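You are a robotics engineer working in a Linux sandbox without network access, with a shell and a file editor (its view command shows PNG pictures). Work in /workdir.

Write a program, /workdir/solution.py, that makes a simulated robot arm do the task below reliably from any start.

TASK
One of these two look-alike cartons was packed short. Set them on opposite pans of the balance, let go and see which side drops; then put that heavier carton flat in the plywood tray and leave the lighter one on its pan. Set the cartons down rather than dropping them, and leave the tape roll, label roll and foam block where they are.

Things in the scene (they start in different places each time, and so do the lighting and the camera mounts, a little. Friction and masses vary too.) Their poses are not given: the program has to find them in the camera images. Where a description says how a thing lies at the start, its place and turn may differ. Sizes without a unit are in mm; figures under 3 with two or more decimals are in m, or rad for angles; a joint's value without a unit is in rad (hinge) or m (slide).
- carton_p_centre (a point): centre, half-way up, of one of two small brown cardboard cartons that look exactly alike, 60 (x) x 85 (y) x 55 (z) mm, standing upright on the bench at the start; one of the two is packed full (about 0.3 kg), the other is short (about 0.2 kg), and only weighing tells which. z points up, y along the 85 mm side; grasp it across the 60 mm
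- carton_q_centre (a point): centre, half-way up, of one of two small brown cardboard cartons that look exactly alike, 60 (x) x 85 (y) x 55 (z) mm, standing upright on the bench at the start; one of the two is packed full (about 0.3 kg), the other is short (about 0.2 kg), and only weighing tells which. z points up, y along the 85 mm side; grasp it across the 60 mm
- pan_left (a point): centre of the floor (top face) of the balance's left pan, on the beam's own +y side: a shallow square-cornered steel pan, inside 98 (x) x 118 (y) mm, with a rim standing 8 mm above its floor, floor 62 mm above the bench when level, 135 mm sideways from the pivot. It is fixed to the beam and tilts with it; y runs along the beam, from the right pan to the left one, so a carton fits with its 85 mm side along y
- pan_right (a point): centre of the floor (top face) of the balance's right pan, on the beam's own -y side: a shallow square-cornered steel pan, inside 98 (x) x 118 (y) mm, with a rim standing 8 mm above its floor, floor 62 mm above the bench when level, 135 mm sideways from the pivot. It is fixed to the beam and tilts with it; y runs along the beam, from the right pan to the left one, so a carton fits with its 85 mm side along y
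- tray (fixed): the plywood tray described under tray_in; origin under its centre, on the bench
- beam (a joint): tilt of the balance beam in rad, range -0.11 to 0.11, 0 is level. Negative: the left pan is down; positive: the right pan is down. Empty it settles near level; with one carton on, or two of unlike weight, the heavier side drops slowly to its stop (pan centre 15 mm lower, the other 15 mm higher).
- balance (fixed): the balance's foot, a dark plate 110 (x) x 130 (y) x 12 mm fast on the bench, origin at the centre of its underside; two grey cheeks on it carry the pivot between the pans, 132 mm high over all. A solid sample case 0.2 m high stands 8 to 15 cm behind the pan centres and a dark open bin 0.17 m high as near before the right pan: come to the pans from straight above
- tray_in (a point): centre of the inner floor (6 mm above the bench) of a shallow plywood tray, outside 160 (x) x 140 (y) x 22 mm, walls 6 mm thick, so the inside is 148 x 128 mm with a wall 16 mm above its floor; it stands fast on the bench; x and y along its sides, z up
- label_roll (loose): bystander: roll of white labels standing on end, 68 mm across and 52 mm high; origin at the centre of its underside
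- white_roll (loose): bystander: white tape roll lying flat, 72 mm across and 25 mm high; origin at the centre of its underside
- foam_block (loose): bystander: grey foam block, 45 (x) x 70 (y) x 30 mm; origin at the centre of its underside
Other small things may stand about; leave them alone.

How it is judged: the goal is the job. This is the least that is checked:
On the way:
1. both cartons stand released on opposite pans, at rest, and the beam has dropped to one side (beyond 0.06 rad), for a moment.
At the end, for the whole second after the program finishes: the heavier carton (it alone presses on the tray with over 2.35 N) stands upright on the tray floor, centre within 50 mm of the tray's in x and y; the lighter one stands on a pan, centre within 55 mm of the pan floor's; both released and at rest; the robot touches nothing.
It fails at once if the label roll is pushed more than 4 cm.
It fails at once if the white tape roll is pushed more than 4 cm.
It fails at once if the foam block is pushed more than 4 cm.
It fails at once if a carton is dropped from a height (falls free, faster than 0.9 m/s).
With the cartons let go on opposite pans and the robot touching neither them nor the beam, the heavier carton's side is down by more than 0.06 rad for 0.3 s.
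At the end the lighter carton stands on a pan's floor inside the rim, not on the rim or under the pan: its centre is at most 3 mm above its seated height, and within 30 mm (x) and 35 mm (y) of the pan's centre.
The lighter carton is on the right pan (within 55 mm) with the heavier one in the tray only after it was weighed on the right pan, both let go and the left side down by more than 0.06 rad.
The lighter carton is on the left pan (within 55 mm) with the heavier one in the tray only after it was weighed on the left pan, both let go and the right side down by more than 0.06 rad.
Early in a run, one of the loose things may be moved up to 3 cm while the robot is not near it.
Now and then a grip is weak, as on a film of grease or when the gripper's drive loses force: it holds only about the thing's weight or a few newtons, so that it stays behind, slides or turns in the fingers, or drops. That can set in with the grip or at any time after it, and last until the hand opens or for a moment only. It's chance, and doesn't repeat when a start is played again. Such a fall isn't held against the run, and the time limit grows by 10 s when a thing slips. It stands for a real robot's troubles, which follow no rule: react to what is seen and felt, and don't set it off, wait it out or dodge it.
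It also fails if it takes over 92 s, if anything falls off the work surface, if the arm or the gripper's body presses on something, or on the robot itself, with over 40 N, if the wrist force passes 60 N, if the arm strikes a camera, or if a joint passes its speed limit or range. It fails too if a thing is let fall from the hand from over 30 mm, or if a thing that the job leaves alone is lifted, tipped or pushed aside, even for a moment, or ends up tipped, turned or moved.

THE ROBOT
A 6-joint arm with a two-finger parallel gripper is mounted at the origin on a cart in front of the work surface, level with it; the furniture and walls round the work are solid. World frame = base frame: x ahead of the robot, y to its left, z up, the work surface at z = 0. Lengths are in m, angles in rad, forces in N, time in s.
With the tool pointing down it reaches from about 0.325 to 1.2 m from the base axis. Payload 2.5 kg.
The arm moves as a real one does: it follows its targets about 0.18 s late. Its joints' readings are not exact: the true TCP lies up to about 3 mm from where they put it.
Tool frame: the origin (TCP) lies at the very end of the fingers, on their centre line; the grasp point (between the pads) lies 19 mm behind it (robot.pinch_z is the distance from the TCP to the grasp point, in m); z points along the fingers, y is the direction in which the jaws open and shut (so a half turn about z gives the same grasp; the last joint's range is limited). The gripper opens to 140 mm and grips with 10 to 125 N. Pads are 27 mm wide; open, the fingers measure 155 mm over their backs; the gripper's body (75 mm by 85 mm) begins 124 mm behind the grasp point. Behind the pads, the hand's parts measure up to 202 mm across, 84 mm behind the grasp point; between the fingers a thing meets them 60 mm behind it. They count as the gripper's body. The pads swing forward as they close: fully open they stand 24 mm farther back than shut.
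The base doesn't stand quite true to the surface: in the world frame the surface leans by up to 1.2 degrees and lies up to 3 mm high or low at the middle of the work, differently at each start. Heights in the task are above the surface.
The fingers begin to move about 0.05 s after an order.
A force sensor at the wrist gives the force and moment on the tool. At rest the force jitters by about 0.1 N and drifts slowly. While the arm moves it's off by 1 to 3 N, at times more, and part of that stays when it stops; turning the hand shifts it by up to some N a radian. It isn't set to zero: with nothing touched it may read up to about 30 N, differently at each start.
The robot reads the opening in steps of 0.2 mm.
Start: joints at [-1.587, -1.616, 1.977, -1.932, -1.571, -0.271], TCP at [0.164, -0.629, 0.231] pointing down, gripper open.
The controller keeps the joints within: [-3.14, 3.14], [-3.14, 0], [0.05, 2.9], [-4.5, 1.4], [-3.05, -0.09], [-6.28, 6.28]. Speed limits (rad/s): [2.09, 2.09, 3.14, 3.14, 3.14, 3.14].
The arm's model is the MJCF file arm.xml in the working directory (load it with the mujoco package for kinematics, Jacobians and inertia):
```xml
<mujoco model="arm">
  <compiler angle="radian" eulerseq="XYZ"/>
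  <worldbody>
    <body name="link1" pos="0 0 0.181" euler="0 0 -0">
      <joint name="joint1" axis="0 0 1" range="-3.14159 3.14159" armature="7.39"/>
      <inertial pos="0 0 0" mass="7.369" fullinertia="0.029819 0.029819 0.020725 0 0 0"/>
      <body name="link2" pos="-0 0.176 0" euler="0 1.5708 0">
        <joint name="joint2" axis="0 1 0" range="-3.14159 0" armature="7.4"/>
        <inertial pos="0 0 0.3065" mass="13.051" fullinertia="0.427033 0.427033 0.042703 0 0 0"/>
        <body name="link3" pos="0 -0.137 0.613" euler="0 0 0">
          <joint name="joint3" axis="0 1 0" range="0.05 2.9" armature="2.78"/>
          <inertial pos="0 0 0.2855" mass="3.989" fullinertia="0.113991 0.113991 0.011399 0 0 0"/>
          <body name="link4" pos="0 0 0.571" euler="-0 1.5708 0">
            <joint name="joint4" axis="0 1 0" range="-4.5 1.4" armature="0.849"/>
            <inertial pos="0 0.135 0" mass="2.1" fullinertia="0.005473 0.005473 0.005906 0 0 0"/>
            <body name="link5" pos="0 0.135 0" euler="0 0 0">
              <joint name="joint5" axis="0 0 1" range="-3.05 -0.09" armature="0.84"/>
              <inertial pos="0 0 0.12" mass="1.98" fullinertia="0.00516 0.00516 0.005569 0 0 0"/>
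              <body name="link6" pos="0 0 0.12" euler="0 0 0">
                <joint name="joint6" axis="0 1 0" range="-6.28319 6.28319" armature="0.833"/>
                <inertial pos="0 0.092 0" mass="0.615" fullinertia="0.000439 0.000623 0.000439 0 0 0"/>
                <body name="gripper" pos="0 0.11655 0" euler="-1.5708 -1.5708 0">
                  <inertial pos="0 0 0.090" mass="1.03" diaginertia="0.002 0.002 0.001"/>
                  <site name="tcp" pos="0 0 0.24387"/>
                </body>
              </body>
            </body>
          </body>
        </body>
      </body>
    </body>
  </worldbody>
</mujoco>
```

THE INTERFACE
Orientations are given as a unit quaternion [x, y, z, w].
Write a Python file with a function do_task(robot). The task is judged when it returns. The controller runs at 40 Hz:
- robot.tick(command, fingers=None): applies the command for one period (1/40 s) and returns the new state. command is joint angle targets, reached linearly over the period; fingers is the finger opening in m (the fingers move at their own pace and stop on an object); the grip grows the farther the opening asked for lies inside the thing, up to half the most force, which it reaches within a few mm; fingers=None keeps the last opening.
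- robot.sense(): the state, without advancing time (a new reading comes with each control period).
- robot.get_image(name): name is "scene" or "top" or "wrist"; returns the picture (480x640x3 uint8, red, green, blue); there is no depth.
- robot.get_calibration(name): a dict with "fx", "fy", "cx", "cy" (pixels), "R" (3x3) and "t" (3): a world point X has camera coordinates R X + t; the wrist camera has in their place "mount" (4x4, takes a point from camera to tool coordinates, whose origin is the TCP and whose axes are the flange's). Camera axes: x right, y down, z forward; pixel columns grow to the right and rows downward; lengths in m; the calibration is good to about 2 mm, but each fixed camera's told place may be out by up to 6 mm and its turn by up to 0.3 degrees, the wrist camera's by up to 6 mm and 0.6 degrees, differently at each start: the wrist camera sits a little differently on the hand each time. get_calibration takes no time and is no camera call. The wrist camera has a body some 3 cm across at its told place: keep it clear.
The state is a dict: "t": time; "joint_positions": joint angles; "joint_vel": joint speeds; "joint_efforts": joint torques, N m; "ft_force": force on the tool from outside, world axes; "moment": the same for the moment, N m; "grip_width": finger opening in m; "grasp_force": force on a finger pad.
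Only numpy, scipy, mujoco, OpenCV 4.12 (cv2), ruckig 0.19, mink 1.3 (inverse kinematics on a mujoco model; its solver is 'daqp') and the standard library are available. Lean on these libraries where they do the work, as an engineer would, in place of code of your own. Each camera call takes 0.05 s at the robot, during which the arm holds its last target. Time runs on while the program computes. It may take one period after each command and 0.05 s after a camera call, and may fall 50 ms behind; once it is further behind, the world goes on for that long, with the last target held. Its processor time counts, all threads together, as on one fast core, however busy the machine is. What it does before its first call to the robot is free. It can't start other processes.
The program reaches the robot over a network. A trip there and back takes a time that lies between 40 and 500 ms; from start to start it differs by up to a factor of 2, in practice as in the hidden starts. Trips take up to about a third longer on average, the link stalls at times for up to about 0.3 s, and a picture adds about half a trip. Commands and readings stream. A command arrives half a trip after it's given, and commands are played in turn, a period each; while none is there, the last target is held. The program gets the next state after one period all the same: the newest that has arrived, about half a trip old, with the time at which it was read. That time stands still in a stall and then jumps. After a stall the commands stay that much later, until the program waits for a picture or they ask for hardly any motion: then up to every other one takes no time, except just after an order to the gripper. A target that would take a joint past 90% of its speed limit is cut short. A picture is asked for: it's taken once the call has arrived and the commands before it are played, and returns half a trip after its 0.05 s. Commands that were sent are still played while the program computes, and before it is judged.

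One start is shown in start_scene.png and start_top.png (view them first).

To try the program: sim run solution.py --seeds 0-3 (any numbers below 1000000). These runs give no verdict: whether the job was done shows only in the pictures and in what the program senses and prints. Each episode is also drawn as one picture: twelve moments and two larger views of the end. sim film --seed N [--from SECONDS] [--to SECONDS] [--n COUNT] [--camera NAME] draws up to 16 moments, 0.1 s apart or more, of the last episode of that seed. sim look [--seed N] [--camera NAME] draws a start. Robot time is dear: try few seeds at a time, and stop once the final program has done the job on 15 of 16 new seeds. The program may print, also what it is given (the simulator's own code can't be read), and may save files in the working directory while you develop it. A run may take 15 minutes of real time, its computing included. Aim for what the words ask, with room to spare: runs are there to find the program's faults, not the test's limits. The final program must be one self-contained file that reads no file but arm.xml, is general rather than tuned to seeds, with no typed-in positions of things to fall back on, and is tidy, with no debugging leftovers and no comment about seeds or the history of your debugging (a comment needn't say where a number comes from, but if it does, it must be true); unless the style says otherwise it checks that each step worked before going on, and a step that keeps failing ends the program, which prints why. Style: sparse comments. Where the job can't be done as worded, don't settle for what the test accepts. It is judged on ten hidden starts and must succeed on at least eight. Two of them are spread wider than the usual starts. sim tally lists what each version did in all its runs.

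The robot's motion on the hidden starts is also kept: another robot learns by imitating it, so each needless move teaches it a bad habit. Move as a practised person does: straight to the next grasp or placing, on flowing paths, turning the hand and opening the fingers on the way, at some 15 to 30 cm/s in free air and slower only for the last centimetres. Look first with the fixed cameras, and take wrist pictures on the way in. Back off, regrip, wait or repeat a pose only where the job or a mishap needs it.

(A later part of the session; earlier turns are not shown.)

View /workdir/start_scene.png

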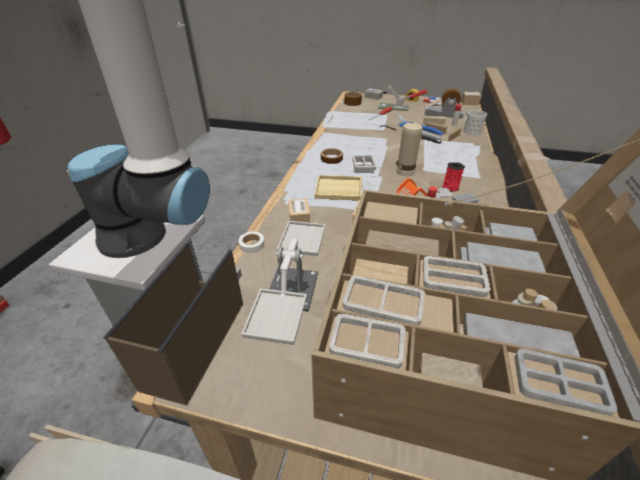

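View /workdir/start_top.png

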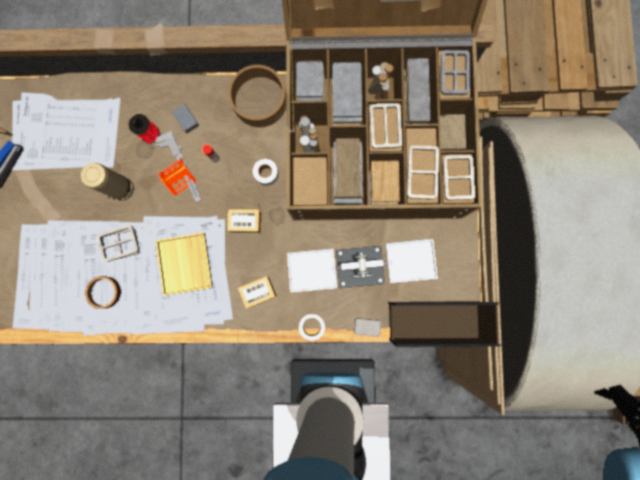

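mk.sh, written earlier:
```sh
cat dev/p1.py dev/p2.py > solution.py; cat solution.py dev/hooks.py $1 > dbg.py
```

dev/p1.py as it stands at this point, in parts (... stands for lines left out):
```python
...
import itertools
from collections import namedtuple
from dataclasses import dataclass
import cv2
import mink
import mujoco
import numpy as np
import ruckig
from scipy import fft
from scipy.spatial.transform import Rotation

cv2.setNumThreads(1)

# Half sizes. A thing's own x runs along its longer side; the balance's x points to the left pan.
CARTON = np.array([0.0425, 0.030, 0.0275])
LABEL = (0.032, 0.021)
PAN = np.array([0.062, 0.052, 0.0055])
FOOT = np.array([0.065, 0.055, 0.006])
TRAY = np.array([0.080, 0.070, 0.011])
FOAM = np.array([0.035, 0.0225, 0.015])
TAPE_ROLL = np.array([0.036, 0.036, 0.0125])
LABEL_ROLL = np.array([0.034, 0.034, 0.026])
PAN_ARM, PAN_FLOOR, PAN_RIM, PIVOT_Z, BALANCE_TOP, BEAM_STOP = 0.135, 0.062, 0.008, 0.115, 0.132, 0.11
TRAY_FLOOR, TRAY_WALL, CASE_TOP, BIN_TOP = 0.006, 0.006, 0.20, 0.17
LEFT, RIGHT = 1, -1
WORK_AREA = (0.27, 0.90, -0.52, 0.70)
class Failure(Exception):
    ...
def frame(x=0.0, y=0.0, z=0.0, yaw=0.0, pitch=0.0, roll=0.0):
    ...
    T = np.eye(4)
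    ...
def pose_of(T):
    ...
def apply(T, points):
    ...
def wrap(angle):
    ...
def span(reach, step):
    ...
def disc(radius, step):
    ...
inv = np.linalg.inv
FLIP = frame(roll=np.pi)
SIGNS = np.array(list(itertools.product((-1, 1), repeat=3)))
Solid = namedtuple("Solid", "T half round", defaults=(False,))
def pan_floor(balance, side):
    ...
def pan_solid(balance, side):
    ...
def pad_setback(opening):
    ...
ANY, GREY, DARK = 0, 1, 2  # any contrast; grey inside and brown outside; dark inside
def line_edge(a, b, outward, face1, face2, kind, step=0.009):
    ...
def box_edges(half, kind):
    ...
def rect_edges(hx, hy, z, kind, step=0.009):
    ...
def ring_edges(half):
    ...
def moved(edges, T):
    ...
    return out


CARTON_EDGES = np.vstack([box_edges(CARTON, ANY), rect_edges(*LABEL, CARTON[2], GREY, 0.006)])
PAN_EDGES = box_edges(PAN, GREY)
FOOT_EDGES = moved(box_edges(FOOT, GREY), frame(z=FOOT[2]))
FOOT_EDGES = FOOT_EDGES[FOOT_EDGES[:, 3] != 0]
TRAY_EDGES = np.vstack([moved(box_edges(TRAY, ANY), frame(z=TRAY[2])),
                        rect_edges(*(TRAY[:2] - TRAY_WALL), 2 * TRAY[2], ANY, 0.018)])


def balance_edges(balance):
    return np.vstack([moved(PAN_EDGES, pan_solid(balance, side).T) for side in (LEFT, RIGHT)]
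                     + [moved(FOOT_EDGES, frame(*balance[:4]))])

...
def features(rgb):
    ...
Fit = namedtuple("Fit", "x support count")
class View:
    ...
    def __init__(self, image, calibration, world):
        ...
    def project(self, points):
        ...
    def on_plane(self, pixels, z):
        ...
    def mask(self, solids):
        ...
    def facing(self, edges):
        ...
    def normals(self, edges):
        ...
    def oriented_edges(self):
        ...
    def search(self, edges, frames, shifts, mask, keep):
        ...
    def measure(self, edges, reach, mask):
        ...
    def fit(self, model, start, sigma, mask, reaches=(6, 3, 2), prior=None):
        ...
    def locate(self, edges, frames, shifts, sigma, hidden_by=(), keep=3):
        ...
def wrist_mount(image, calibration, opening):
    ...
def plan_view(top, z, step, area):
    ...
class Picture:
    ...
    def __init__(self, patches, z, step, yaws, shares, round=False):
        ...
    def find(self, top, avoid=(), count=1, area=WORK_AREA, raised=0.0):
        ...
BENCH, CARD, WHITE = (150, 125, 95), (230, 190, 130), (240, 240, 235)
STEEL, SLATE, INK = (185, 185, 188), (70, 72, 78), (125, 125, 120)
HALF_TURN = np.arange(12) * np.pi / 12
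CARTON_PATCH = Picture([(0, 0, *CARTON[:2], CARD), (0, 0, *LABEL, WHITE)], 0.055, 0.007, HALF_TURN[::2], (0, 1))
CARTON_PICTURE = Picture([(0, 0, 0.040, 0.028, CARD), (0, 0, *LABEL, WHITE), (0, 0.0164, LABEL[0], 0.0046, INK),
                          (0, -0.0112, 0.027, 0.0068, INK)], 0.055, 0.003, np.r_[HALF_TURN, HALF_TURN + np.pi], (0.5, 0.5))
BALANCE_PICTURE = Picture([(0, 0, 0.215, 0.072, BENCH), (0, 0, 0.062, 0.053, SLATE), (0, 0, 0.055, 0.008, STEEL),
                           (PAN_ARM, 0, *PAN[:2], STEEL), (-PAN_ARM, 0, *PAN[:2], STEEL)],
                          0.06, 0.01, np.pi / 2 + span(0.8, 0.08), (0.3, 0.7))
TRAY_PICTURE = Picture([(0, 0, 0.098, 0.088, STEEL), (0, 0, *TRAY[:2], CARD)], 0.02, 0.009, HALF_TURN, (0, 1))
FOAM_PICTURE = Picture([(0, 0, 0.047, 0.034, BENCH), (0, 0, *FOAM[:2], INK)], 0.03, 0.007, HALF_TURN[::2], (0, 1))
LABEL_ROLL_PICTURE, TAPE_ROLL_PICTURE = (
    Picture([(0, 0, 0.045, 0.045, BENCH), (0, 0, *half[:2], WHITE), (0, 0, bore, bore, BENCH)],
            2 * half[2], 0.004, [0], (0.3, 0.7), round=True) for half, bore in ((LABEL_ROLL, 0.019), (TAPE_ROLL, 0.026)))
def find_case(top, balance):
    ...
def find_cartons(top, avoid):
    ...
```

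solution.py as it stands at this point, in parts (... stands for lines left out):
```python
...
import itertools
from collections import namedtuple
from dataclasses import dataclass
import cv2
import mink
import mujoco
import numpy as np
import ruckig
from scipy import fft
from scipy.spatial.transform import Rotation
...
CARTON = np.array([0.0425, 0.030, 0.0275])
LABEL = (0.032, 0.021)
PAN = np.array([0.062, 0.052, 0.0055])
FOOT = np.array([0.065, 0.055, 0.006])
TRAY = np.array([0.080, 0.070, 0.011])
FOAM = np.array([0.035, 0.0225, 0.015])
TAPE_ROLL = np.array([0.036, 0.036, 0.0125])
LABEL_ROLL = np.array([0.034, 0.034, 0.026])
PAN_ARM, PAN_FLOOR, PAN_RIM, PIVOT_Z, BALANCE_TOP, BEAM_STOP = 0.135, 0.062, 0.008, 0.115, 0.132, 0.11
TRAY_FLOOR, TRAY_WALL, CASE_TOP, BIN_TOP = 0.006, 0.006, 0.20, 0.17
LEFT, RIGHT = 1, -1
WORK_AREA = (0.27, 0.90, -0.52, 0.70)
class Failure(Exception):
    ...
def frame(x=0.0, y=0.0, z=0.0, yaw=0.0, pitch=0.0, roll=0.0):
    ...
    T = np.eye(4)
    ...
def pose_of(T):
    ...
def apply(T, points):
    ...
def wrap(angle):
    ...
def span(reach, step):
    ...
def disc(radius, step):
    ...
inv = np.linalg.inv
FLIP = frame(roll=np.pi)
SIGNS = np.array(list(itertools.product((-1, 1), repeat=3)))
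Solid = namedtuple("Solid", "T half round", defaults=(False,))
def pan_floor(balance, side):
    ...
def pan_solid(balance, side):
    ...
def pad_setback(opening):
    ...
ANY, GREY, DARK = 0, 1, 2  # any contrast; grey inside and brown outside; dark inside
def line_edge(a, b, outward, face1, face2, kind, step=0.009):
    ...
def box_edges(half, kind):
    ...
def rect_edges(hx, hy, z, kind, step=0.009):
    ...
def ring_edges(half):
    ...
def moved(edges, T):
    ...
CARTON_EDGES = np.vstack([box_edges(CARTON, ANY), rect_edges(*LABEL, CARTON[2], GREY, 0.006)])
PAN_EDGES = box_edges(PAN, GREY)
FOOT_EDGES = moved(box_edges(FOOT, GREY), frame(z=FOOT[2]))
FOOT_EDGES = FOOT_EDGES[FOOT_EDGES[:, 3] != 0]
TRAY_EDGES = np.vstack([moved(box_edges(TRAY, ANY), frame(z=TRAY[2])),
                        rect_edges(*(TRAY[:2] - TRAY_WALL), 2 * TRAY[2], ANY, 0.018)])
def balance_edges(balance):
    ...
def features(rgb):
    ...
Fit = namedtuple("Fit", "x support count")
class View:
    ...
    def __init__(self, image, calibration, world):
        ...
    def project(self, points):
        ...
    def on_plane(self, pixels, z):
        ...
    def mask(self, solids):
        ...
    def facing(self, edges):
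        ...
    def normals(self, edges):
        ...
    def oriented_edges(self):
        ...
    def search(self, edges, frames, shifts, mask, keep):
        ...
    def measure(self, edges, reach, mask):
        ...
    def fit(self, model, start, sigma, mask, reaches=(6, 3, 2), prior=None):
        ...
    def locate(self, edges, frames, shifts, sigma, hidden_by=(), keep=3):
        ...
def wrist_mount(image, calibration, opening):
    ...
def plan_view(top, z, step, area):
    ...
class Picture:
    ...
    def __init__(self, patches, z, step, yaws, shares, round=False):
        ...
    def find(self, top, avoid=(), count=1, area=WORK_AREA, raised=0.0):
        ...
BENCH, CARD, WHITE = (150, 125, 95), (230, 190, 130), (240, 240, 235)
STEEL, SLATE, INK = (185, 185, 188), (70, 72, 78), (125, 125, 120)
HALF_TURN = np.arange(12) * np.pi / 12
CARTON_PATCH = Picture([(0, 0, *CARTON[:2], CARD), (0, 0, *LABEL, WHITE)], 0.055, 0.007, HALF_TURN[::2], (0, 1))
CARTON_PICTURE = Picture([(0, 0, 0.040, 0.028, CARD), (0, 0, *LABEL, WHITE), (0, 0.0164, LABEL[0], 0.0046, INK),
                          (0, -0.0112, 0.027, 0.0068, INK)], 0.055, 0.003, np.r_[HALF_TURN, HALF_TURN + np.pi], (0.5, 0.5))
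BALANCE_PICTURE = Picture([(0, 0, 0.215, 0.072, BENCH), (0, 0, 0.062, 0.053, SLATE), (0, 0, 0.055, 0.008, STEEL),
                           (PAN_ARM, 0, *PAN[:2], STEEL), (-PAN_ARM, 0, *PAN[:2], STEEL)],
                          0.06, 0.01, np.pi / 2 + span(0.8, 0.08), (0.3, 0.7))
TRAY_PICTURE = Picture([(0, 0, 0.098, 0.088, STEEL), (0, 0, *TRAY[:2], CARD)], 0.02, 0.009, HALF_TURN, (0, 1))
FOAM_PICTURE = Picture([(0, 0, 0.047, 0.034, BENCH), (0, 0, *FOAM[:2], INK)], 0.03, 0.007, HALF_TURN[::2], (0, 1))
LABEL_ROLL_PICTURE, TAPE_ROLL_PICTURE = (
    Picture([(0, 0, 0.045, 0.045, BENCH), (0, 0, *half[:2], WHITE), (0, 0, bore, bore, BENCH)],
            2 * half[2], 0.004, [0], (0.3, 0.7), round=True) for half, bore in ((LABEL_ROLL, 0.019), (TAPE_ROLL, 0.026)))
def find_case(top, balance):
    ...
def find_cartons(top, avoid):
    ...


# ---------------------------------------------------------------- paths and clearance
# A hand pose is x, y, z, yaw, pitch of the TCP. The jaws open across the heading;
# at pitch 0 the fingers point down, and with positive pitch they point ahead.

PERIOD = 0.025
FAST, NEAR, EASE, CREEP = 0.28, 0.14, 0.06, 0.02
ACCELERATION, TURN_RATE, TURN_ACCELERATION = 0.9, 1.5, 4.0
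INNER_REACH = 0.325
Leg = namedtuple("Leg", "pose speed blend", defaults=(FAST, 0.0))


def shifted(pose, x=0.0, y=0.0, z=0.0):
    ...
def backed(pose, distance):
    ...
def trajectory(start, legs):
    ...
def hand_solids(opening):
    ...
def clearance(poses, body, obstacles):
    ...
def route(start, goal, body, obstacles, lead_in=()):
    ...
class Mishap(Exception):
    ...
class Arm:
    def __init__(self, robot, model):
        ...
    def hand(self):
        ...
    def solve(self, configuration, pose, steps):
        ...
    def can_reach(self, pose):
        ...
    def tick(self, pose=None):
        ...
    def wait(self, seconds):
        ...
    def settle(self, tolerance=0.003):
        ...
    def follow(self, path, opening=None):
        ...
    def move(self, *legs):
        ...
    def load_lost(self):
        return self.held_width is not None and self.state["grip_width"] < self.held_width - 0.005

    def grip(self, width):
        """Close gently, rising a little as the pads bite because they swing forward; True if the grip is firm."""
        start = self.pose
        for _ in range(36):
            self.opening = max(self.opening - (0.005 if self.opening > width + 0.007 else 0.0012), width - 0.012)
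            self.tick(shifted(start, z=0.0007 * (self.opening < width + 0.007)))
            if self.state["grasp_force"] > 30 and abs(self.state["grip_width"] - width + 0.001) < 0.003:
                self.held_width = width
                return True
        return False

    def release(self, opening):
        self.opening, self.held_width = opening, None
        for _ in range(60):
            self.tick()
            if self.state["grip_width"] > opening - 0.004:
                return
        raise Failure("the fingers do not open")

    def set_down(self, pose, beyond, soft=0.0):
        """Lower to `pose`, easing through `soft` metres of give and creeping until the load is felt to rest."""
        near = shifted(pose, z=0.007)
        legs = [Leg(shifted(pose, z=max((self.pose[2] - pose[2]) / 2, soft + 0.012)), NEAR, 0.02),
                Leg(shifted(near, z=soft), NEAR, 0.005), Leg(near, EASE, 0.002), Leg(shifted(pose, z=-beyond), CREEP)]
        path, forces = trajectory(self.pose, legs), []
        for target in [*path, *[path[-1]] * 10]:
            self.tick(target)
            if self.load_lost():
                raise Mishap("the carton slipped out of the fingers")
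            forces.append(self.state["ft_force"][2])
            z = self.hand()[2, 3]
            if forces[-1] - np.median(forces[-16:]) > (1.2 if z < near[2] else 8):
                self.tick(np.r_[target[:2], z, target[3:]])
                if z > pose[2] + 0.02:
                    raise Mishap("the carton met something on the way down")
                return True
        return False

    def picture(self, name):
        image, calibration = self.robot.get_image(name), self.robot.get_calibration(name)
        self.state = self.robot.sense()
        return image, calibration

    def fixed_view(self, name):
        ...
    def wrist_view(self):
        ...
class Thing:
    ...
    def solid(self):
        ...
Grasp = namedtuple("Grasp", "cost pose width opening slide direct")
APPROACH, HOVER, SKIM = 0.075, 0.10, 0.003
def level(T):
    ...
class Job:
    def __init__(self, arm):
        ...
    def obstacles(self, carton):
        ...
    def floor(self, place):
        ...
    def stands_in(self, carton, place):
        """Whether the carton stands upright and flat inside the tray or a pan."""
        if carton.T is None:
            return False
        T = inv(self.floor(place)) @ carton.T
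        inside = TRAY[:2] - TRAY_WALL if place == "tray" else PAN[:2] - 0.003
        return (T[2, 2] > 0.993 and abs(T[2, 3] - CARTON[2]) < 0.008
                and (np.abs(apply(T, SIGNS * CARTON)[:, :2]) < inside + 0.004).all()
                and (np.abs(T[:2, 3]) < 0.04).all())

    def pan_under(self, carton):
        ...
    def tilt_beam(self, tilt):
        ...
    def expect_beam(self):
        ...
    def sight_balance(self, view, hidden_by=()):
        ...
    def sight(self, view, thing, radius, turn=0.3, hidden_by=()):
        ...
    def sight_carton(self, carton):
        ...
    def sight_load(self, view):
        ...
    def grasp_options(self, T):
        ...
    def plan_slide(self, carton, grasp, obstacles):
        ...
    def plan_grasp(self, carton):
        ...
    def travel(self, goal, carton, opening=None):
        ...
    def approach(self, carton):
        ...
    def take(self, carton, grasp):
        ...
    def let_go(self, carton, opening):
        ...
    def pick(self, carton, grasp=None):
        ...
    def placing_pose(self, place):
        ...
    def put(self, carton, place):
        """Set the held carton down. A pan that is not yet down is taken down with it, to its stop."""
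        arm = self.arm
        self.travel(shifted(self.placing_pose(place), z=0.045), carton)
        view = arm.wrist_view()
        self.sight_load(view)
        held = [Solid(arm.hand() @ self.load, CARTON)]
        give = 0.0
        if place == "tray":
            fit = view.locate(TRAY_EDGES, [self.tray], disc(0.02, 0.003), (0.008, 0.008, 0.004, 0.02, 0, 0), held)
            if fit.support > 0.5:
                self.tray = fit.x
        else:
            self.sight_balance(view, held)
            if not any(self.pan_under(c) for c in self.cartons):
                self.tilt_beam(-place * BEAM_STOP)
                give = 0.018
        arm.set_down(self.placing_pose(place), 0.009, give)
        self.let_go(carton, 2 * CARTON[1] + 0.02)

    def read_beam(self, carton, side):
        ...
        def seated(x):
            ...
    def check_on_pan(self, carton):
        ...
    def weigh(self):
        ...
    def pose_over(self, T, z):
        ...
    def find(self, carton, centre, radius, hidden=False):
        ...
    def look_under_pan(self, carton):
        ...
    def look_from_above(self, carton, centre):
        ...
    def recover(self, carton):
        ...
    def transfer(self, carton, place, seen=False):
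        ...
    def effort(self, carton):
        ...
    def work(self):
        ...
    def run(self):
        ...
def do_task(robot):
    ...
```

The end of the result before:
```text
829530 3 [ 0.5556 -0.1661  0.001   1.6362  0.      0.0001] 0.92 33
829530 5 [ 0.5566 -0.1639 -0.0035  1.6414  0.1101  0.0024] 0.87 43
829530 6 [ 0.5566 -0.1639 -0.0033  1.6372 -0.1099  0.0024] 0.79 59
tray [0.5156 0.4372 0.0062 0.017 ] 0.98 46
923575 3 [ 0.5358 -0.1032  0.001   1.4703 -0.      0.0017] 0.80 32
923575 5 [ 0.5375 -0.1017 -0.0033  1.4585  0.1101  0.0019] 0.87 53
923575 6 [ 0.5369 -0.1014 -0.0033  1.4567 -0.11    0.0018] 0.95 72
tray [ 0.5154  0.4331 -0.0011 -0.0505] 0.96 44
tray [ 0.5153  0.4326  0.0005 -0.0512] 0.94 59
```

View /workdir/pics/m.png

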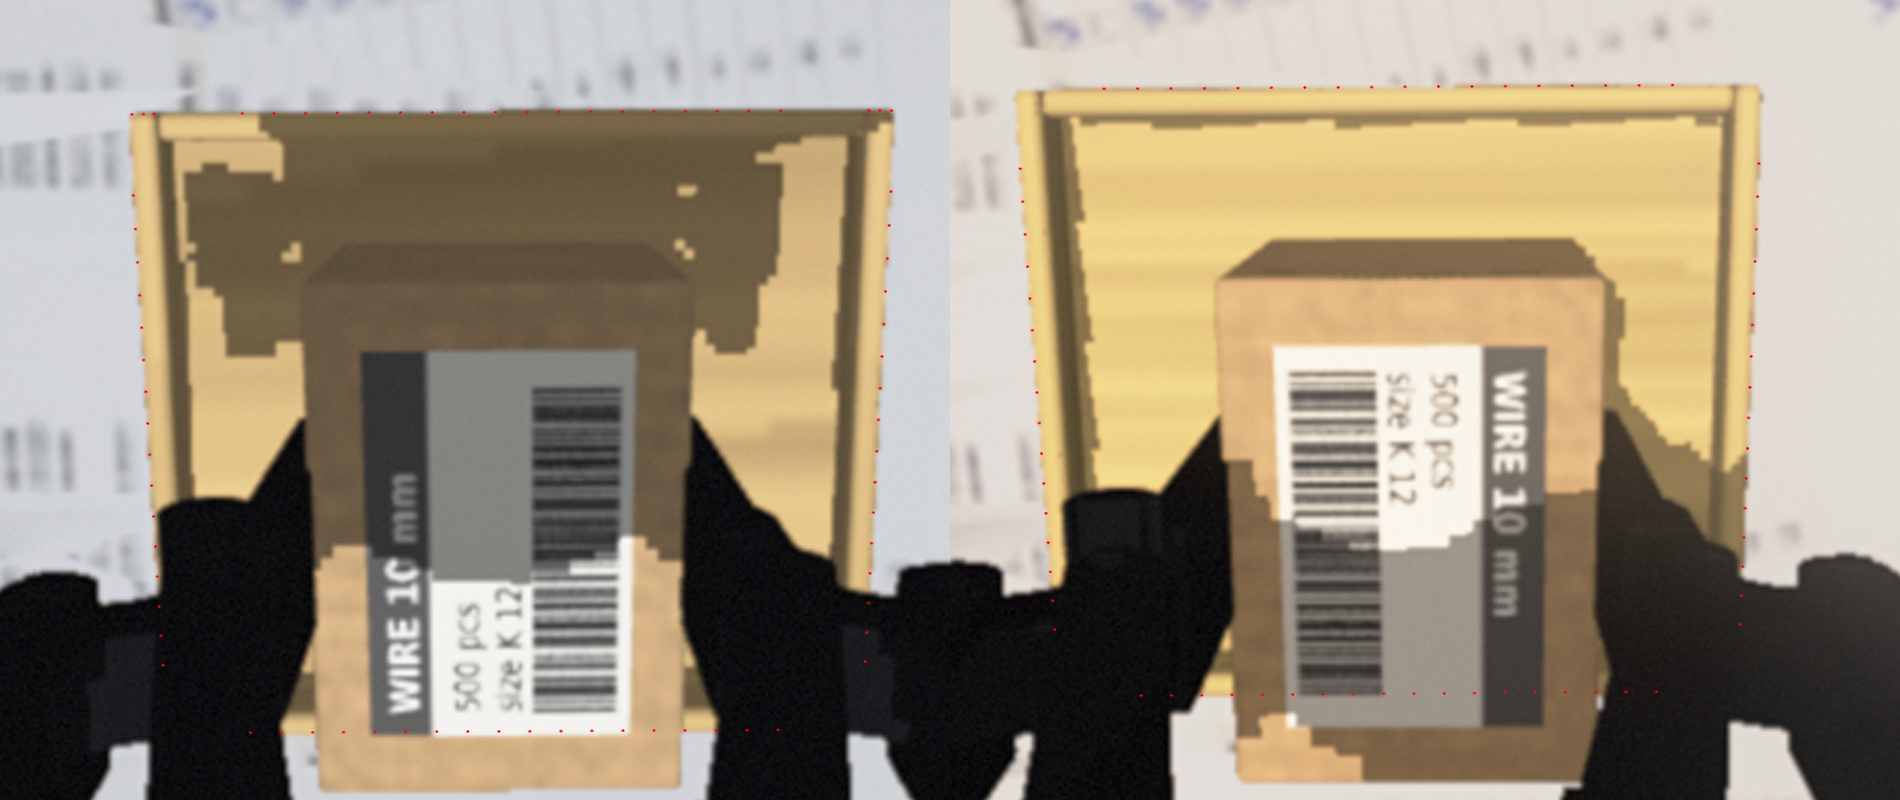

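```bash
cd /workdir; python - <<'E'
s=open('dev/p1.py').read()
s=s.replace("PAN = np.array([0.062, 0.052, 0.0055])","PAN = np.array([0.063, 0.053, 0.0055])")
s=s.replace('''TRAY_EDGES = np.vstack([moved(box_edges(TRAY, ANY), frame(z=TRAY[2])),
                        rect_edges(*(TRAY[:2] - TRAY_WALL), 2 * TRAY[2], ANY, 0.018)])''','''TRAY_EDGES = moved(box_edges(TRAY, GREY), frame(z=TRAY[2]))
TRAY_EDGES[:, 6:9] *= -1  # the tray is browner than what lies round it''')
open('dev/p1.py','w').write(s)
s=open('dev/p2.py').read()
i=s.index('    def set_down('); j=s.index('    def picture(')
s=s[:i]+'''    def set_down(self, pose):
        """Lower until the load is felt to rest. The grip eases at the end, so the pads limit the push."""
        legs = [Leg(shifted(pose, z=0.03), NEAR, 0.01), Leg(shifted(pose, z=0.007), EASE, 0.002),
                Leg(shifted(pose, z=-0.009), CREEP)]
        path, forces, eased = trajectory(self.pose, legs), [], self.held_width + 0.0008
        for target in [*path, *[path[-1]] * 10]:
            self.tick(target)
            if self.load_lost():
                raise Mishap("the carton slipped out of the fingers")
            forces.append(self.state["ft_force"][2])
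            height = self.hand()[2, 3] - pose[2]
            if height < 0.022:
                self.opening = eased
            if forces[-1] - np.median(forces[-16:]) > (1.3 if height < 0.007 else 6):
                self.tick(shifted(pose, z=height))
                if height > 0.022:
                    raise Mishap("the carton met something on the way down")
                return True
        return False

'''+s[j:]
s=s.replace("FAST, NEAR, EASE, CREEP = 0.28, 0.14, 0.06, 0.02","FAST, NEAR, EASE, CREEP = 0.28, 0.14, 0.05, 0.02")
s=s.replace("        give = 0.0\n","").replace("                give = 0.018\n","").replace("arm.set_down(self.placing_pose(place), 0.009, give)","arm.set_down(self.placing_pose(place))")
s=s.replace("self.held_width = width\n","self.held_width, self.opening = self.state[\"grip_width\"], width - 0.012\n")
s=s.replace('''self.state["grip_width"] < self.held_width - 0.005''','''self.state["grip_width"] < self.held_width - 0.004''')
s=s.replace('''path, forces, eased = trajectory(self.pose, legs), [], self.held_width + 0.0008''','''path, forces, eased = trajectory(self.pose, legs), [], self.state["grip_width"] + 0.0008''')
s=s.replace("PAN[:2] - 0.003","PAN[:2] - 0.004").replace("(0.008, 0.008, 0.004, 0.02, 0, 0), held)","(0.008, 0.008, 0.008, 0.02, 0, 0), held)")
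s=s.replace("self.travel(shifted(self.placing_pose(place), z=0.045), carton)","self.travel(shifted(self.placing_pose(place), z=0.05), carton)")
open('dev/p2.py','w').write(s)
E
python dev/t1.py | tail -2; sh dev/mk.sh; sim run dbg.py --seeds 0,3
```

```text
[0.833 0.784 0.529 0.737 0.434 0.351 0.628 0.791 0.671 0.668 0.11 ]
[0.951 0.961 0.688 0.885 0.876 0.561 0.95  0.895 0.963 0.673 0.116]
seed 0: ran (41.41 s, 0.72 s of it while the program computed)
  peaks (forces smoothed over 0.04 s; joint_speed as a share of its limit): {'wrist_N': 28.81, 'joint_speed': 0.48}
  printed:
    0.23-0.23 plan_grasp cost 0.10 [ 0.482   0.193   0.0188 -2.3562  0.    ] open 0.084 slide [0. 0. 0.] True
    0.23-0.23 plan_grasp cost 0.03 [ 0.594   0.158   0.0188 -1.5708  0.    ] open 0.084 slide [0. 0. 0.] True
    0.23-0.23 plan_grasp cost 0.03 [ 0.594   0.158   0.0188 -1.5708  0.    ] open 0.084 slide [0. 0. 0.] True
    0.23-4.47 travel [ 0.594   0.158   0.1188 -1.5708  0.    ]
    4.81-4.81 sight True [ 0.5905  0.157   0.0304 -1.6323 -0.0005] (0.87 75)
    4.81-4.81 sight True [ 0.4901  0.2052  0.0294 -2.2778 -0.0002] (0.91 41)
    4.81-4.81 plan_grasp cost 0.01 [ 0.5905  0.157   0.0218 -1.6323 -0.0005] open 0.084 slide [0. 0. 0.] True
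    6.07-6.42 grip True 0.0587 46
    6.42-9.34 travel [ 0.5647 -0.2973  0.1308 -1.5102  0.    ]
    9.68-9.68 sight_load [ 0.0004 -0.0004  0.0097  0.0008 -0.0136] (0.90 71)
    9.68-9.68 sight_balance [ 0.5563 -0.1652 -0.0029  1.6318  0.0003] (0.94 42)
    9.68-11.05 set_down True dz 3.0 mm
    11.25-11.25 plan_grasp cost 0.08 [ 0.4901  0.2052  0.0207 -2.2778 -0.0002] open 0.084 slide [0. 0. 0.] True
    11.25-14.00 travel [ 0.4901  0.2052  0.1207 -2.2778 -0.0002]
    14.33-14.33 sight True [ 0.4915  0.2047  0.0307 -2.2921 -0.0007] (0.89 76)
    14.33-14.33 plan_grasp cost 0.00 [ 0.4915  0.2047  0.022  -2.2921 -0.0007] open 0.084 slide [0. 0. 0.] True
    15.59-15.94 grip True 0.0585 48
    15.94-17.64 travel [ 0.5479 -0.0275  0.143  -1.5098 -0.11  ]
    18.04-18.04 sight_load [ 0.0009 -0.0005  0.0092 -0.0014 -0.0132] (0.85 67)
    18.04-18.04 sight_balance [ 0.5567 -0.1654 -0.004   1.6316  0.11  ] (0.78 40)
    18.04-19.14 set_down True dz 6.4 mm
    19.34-20.17 travel [ 0.5484 -0.0287  0.171  -1.5086  0.    ]
    20.17-20.43 read_beam -0.072 [ 0.5496 -0.0338  0.0759 -1.5094  0.0913] [0.82 0.85 0.75 0.47 0.48]
       fixed check 0.82 [ 0.5575 -0.2927] [ 0.5645 -0.3007]
    20.70-20.83 read_beam -0.064 [ 0.5495 -0.0337  0.077  -1.507   0.0936] [0.85 0.87 0.86 0.53 0.42]
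    20.98-21.11 read_beam -0.062 [ 0.5494 -0.0338  0.0773 -1.5083  0.0939] [0.85 0.88 0.86 0.54 0.41]
    21.26-21.39 read_beam -0.061 [ 0.5494 -0.0338  0.0774 -1.5078  0.0944] [0.86 0.88 0.86 0.57 0.41]
    21.54-21.67 read_beam -0.061 [ 0.5494 -0.0338  0.0774 -1.5082  0.0944] [0.86 0.88 0.85 0.57 0.41]
    21.82-21.94 read_beam -0.061 [ 0.5494 -0.0338  0.0774 -1.5085  0.0944] [0.86 0.87 0.85 0.55 0.4 ]
    22.09-22.22 read_beam -0.062 [ 0.5494 -0.0338  0.0773 -1.508   0.0948] [0.86 0.88 0.85 0.55 0.4 ]
    22.37-22.49 read_beam -0.061 [ 0.5494 -0.0338  0.0774 -1.5079  0.0944] [0.87 0.88 0.86 0.59 0.4 ]
    22.64-22.77 read_beam -0.061 [ 0.5494 -0.0338  0.0774 -1.5081  0.0946] [0.87 0.88 0.86 0.55 0.41]
    22.92-23.05 read_beam -0.061 [ 0.5494 -0.0338  0.0774 -1.5088  0.0947] [0.87 0.88 0.86 0.57 0.4 ]
    23.20-23.33 read_beam -0.061 [ 0.5494 -0.0338  0.0775 -1.5083  0.0941] [0.87 0.88 0.86 0.58 0.4 ]
    23.48-23.61 read_beam -0.061 [ 0.5494 -0.0338  0.0774 -1.508   0.0945] [0.86 0.88 0.86 0.55 0.41]
    23.76-23.88 read_beam -0.061 [ 0.5494 -0.0338  0.0774 -1.5084  0.0943] [0.86 0.88 0.86 0.55 0.41]
    Mishap: the beam does not drop to either side
    24.06-24.33 travel [ 0.5484 -0.0287  0.175  -1.5086  0.    ]
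    24.33-24.48 find True [[ 0.0547  0.998  -0.0302  0.5501]
     [-0.9938  0.0573  0.095  -0.0336]
     [ 0.0965  0.0248  0.995   0.0777]
     [ 0.      0.      0.      1.    ]]
    24.48-24.93 travel [ 0.5501 -0.0336  0.171  -1.5086  0.    ]
    24.93-25.14 read_beam -0.064 [ 0.5503 -0.0345  0.077  -1.5177  0.096 ] [0.9  0.9  0.88 0.4  0.43]
       fixed check 0.82 [ 0.5575 -0.2926] [ 0.5645 -0.3006]
    25.47-25.59 read_beam -0.066 [ 0.5501 -0.0337  0.0768 -1.516   0.0952] [0.89 0.9  0.89 0.56 0.39]
    25.79-25.93 read_beam -0.067 [ 0.5501 -0.0337  0.0766 -1.5167  0.0943] [0.89 0.9  0.88 0.6  0.4 ]
    26.07-26.20 read_beam -0.068 [ 0.5501 -0.0337  0.0765 -1.5164  0.0943] [0.89 0.9  0.89 0.61 0.4 ]
    26.35-26.48 read_beam -0.068 [ 0.5501 -0.0337  0.0765 -1.5165  0.0939] [0.89 0.9  0.89 0.35 0.41]
    26.62-26.75 read_beam -0.068 [ 0.5501 -0.0337  0.0765 -1.5169  0.0938] [0.89 0.9  0.89 0.38 0.4 ]
    26.90-27.23 read_beam -0.068 [ 0.5501 -0.0337  0.0765 -1.5165  0.0938] [0.89 0.9  0.88 0.43 0.4 ]
    27.38-27.52 read_beam -0.068 [ 0.5501 -0.0337  0.0765 -1.516   0.0939] [0.89 0.9  0.89 0.42 0.41]
    27.67-27.80 read_beam -0.067 [ 0.5501 -0.0337  0.0766 -1.517   0.093 ] [0.89 0.9  0.89 0.45 0.4 ]
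    27.95-28.07 read_beam -0.068 [ 0.5501 -0.0337  0.0765 -1.5168  0.094 ] [0.89 0.9  0.89 0.6  0.4 ]
    28.23-28.35 read_beam -0.068 [ 0.5501 -0.0336  0.0764 -1.5164  0.0945] [0.89 0.9  0.89 0.34 0.4 ]
    28.42-28.82 read_beam -0.068 [ 0.5501 -0.0337  0.0764 -1.5161  0.0946] [0.89 0.9  0.89 0.42 0.4 ]
    29.02-29.15 read_beam -0.068 [ 0.5501 -0.0337  0.0765 -1.5169  0.0936] [0.89 0.9  0.89 0.39 0.4 ]
    Mishap: the beam does not drop to either side
    29.32-29.60 travel [ 0.5501 -0.0336  0.175  -1.5086  0.    ]
    29.60-29.76 find True [[ 0.0547  0.9982 -0.0249  0.55  ]
     [-0.994   0.0568  0.0933 -0.0336]
     [ 0.0945  0.0197  0.9953  0.0772]
     [ 0.      0.      0.      1.    ]]
    29.76-30.15 travel [ 0.55   -0.0336  0.171  -1.5086  0.    ]
    30.15-30.54 read_beam -0.067 [ 0.55   -0.0337  0.0766 -1.5149  0.0954] [0.9  0.91 0.9  0.6  0.39]
       fixed check 0.82 [ 0.5575 -0.2926] [ 0.5645 -0.3006]
    30.82-30.94 read_beam -0.067 [ 0.55   -0.0337  0.0766 -1.5146  0.0948] [0.9  0.91 0.9  0.36 0.39]
    31.09-31.21 read_beam -0.067 [ 0.55   -0.0337  0.0766 -1.5154  0.0943] [0.89 0.91 0.89 0.82 0.39]
    31.36-31.48 read_beam -0.067 [ 0.55   -0.0337  0.0766 -1.5154  0.0946] [0.9  0.91 0.89 0.6  0.39]
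    31.63-31.77 read_beam -0.067 [ 0.55   -0.0337  0.0766 -1.5149  0.0945] [0.9  0.91 0.89 0.59 0.39]
    31.92-32.05 read_beam -0.068 [ 0.55   -0.0337  0.0765 -1.5149  0.0948] [0.9  0.91 0.9  0.61 0.39]
    32.20-32.33 read_beam -0.067 [ 0.55   -0.0337  0.0766 -1.5152  0.0943] [0.9  0.91 0.9  0.37 0.39]
    32.48-32.61 read_beam -0.067 [ 0.55   -0.0337  0.0765 -1.5143  0.0946] [0.9  0.91 0.9  0.62 0.4 ]
    32.76-32.88 read_beam -0.067 [ 0.55   -0.0337  0.0766 -1.5153  0.0946] [0.9  0.91 0.89 0.38 0.4 ]
    33.03-33.16 read_beam -0.067 [ 0.55   -0.0337  0.0765 -1.5151  0.095 ] [0.9  0.91 0.89 0.61 0.4 ]
    33.31-33.42 read_beam -0.067 [ 0.55   -0.0337  0.0766 -1.5145  0.0943] [0.9  0.91 0.89 0.38 0.39]
    33.58-33.70 read_beam -0.067 [ 0.55   -0.0337  0.0766 -1.5147  0.0947] [0.89 0.91 0.89 0.6  0.4 ]
    33.85-33.97 read_beam -0.067 [ 0.55   -0.0337  0.0766 -1.5151  0.0945] [0.9  0.91 0.89 0.6  0.4 ]
    Mishap: the beam does not drop to either side
    34.14-34.42 travel [ 0.55   -0.0336  0.175  -1.5086  0.    ]
    34.42-34.58 find True [[-0.055  -0.9982 -0.0254  0.55  ]
     [ 0.994  -0.0572  0.093  -0.0336]
     [-0.0943 -0.0202  0.9953  0.0773]
     [ 0.      0.      0.      1.    ]]
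    34.58-34.97 travel [ 0.55   -0.0336  0.171  -1.5086  0.    ]
    34.97-35.12 read_beam -0.072 [ 0.55   -0.0337  0.0759  1.6257 -0.0959] [0.92 0.92 0.9  0.35 0.43]
       fixed check 0.81 [ 0.5575 -0.2927] [ 0.5645 -0.3007]
    35.40-35.52 read_beam -0.067 [ 0.55   -0.0337  0.0766  1.6265 -0.0942] [0.91 0.92 0.91 0.45 0.4 ]
    35.67-35.80 read_beam -0.066 [ 0.55   -0.0337  0.0767  1.6271 -0.0941] [0.91 0.92 0.91 0.64 0.4 ]
    35.95-36.07 read_beam -0.066 [ 0.55   -0.0337  0.0768  1.627  -0.0946] [0.91 0.92 0.91 0.65 0.4 ]
    36.22-36.34 read_beam -0.066 [ 0.55   -0.0337  0.0767  1.627  -0.0949] [0.91 0.92 0.9  0.82 0.4 ]
    36.49-36.62 read_beam -0.066 [ 0.55   -0.0337  0.0767  1.6262 -0.0942] [0.91 0.92 0.9  0.61 0.39]
    36.77-36.89 read_beam -0.066 [ 0.55   -0.0337  0.0767  1.6264 -0.0946] [0.91 0.92 0.91 0.62 0.4 ]
    37.04-37.17 read_beam -0.066 [ 0.55   -0.0337  0.0767  1.6264 -0.0939] [0.91 0.92 0.9  0.61 0.4 ]
    37.33-37.45 read_beam -0.066 [ 0.55   -0.0337  0.0767  1.6266 -0.0948] [0.91 0.92 0.91 0.66 0.39]
    37.60-37.73 read_beam -0.066 [ 0.55   -0.0337  0.0767  1.6265 -0.0949] [0.91 0.92 0.9  0.4  0.4 ]
    37.88-38.01 read_beam -0.066 [ 0.55   -0.0337  0.0768  1.6268 -0.0939] [0.91 0.92 0.9  0.43 0.4 ]
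    38.16-38.28 read_beam -0.066 [ 0.55   -0.0337  0.0767  1.6265 -0.0943] [0.91 0.92 0.91 0.61 0.39]
    38.43-38.55 read_beam -0.066 [ 0.55   -0.0337  0.0768  1.6261 -0.0937] [0.91 0.92 0.91 0.76 0.4 ]
    Mishap: the beam does not drop to either side
    Stopped: the fingers do not open
    force dips [(10.65, 38), (18.89, 38)]
    end 40.05 /workdir/data/r_829530.pkl
seed 3: stopped at 32.13 s: the force at the wrist passed 60 N (32.13 s, 0.23 s of it while the program computed)
  peaks (forces smoothed over 0.04 s; joint_speed as a share of its limit): {'wrist_N': 63.2, 'joint_speed': 0.35}
  printed:
    0.22-0.22 plan_grasp cost 0.03 [ 0.521   0.193   0.0188 -1.5708  0.    ] open 0.084 slide [0. 0. 0.] True
    0.22-0.22 plan_grasp cost 0.03 [ 0.636   0.182   0.0188 -1.0472  0.    ] open 0.084 slide [0. 0. 0.] True
    0.22-0.22 plan_grasp cost 0.03 [ 0.521   0.193   0.0188 -1.5708  0.    ] open 0.084 slide [0. 0. 0.] True
    0.22-4.22 travel [ 0.521   0.193   0.1188 -1.5708  0.    ]
    4.56-4.56 sight True [ 0.5025  0.1991  0.0244 -1.5746 -0.0002] (0.84 72)
    4.56-4.56 sight True [ 0.6384  0.1869  0.0301 -1.1524 -0.    ] (0.76 55)
    4.56-4.56 plan_grasp cost 0.00 [ 0.5025  0.1991  0.0158 -1.5746 -0.0002] open 0.084 slide [0. 0. 0.] True
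    5.88-6.23 grip True 0.0587 44
    6.23-9.46 travel [ 0.5328 -0.333   0.1308 -1.5482  0.    ]
    9.84-9.84 sight_load [ 0.0003 -0.0002  0.0084 -0.0008 -0.0113] (0.86 68)
    9.84-9.84 sight_balance [ 0.532  -0.1943 -0.0014  1.5876  0.0004] (0.98 38)
    9.84-11.49 set_down True dz -2.8 mm
    11.69-11.69 plan_grasp cost 0.04 [ 0.6384  0.1869  0.0214 -1.1524 -0.    ] open 0.084 slide [0. 0. 0.] True
    11.69-14.72 travel [ 0.6384  0.1869  0.1214 -1.1524 -0.    ]
    15.07-15.07 sight True [ 0.6389  0.1879  0.0275 -1.147   0.    ] (0.89 77)
    15.07-15.07 plan_grasp cost 0.00 [ 0.6389  0.1879  0.0189 -1.147   0.    ] open 0.084 slide [0. 0. 0.] True
    16.30-16.65 grip True 0.0587 44
    16.65-19.40 travel [ 0.5297 -0.0564  0.1445 -1.554  -0.11  ]
    19.73-19.73 sight_load [ 0.0002 -0.0001  0.0074  0.0031  0.0037] (0.83 65)
    19.73-19.73 sight_balance [ 0.5319 -0.1921 -0.004   1.5913  0.1097] (0.65 32)
    19.73-21.13 set_down True dz -0.3 mm
    21.33-22.18 travel [ 0.529  -0.0551  0.171  -1.5534  0.    ]
    22.18-22.42 read_beam 0.120 [ 0.5289 -0.0555  0.1017 -1.5511 -0.1193] [0.42 0.43 0.71 0.94 0.95]
       fixed check 0.83 [ 0.5362 -0.3293] [ 0.5342 -0.3253]
    22.69-22.82 read_beam 0.115 [ 0.529  -0.0555  0.1011 -1.5516 -0.1135] [0.44 0.47 0.85 0.92 0.94]
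    22.82-22.82 plan_grasp cost 0.00 [ 0.5341 -0.3245  0.0613 -1.554  -0.1156] open 0.084 slide [0. 0. 0.] True
    22.82-24.37 travel [ 0.5343 -0.336   0.1606 -1.554  -0.1156]
    24.70-24.70 sight True [ 0.5352 -0.3269  0.0697 -1.5562 -0.1155] (0.94 81)
    24.70-24.70 plan_grasp cost 0.00 [ 0.5352 -0.3259  0.0611 -1.5562 -0.1155] open 0.084 slide [0. 0. 0.] True
    25.90-26.25 grip True 0.0587 44
    26.25-30.45 travel [ 0.4824  0.4289  0.0748 -1.497   0.    ]
    30.78-30.78 sight_load [-0.0005  0.0003  0.0075 -0.0011  0.0048] (0.87 67)
    30.78-32.06 set_down True dz 3.3 mm
    force dips [(10.84, 35), (20.58, 34), (31.71, 34)]
    end 32.08 /workdir/data/r_992117.pkl
seed 0 drawn, picture: /workdir/pics/film_10_0.png
seed 3 drawn, picture: /workdir/pics/film_10_3.png
2 run
```

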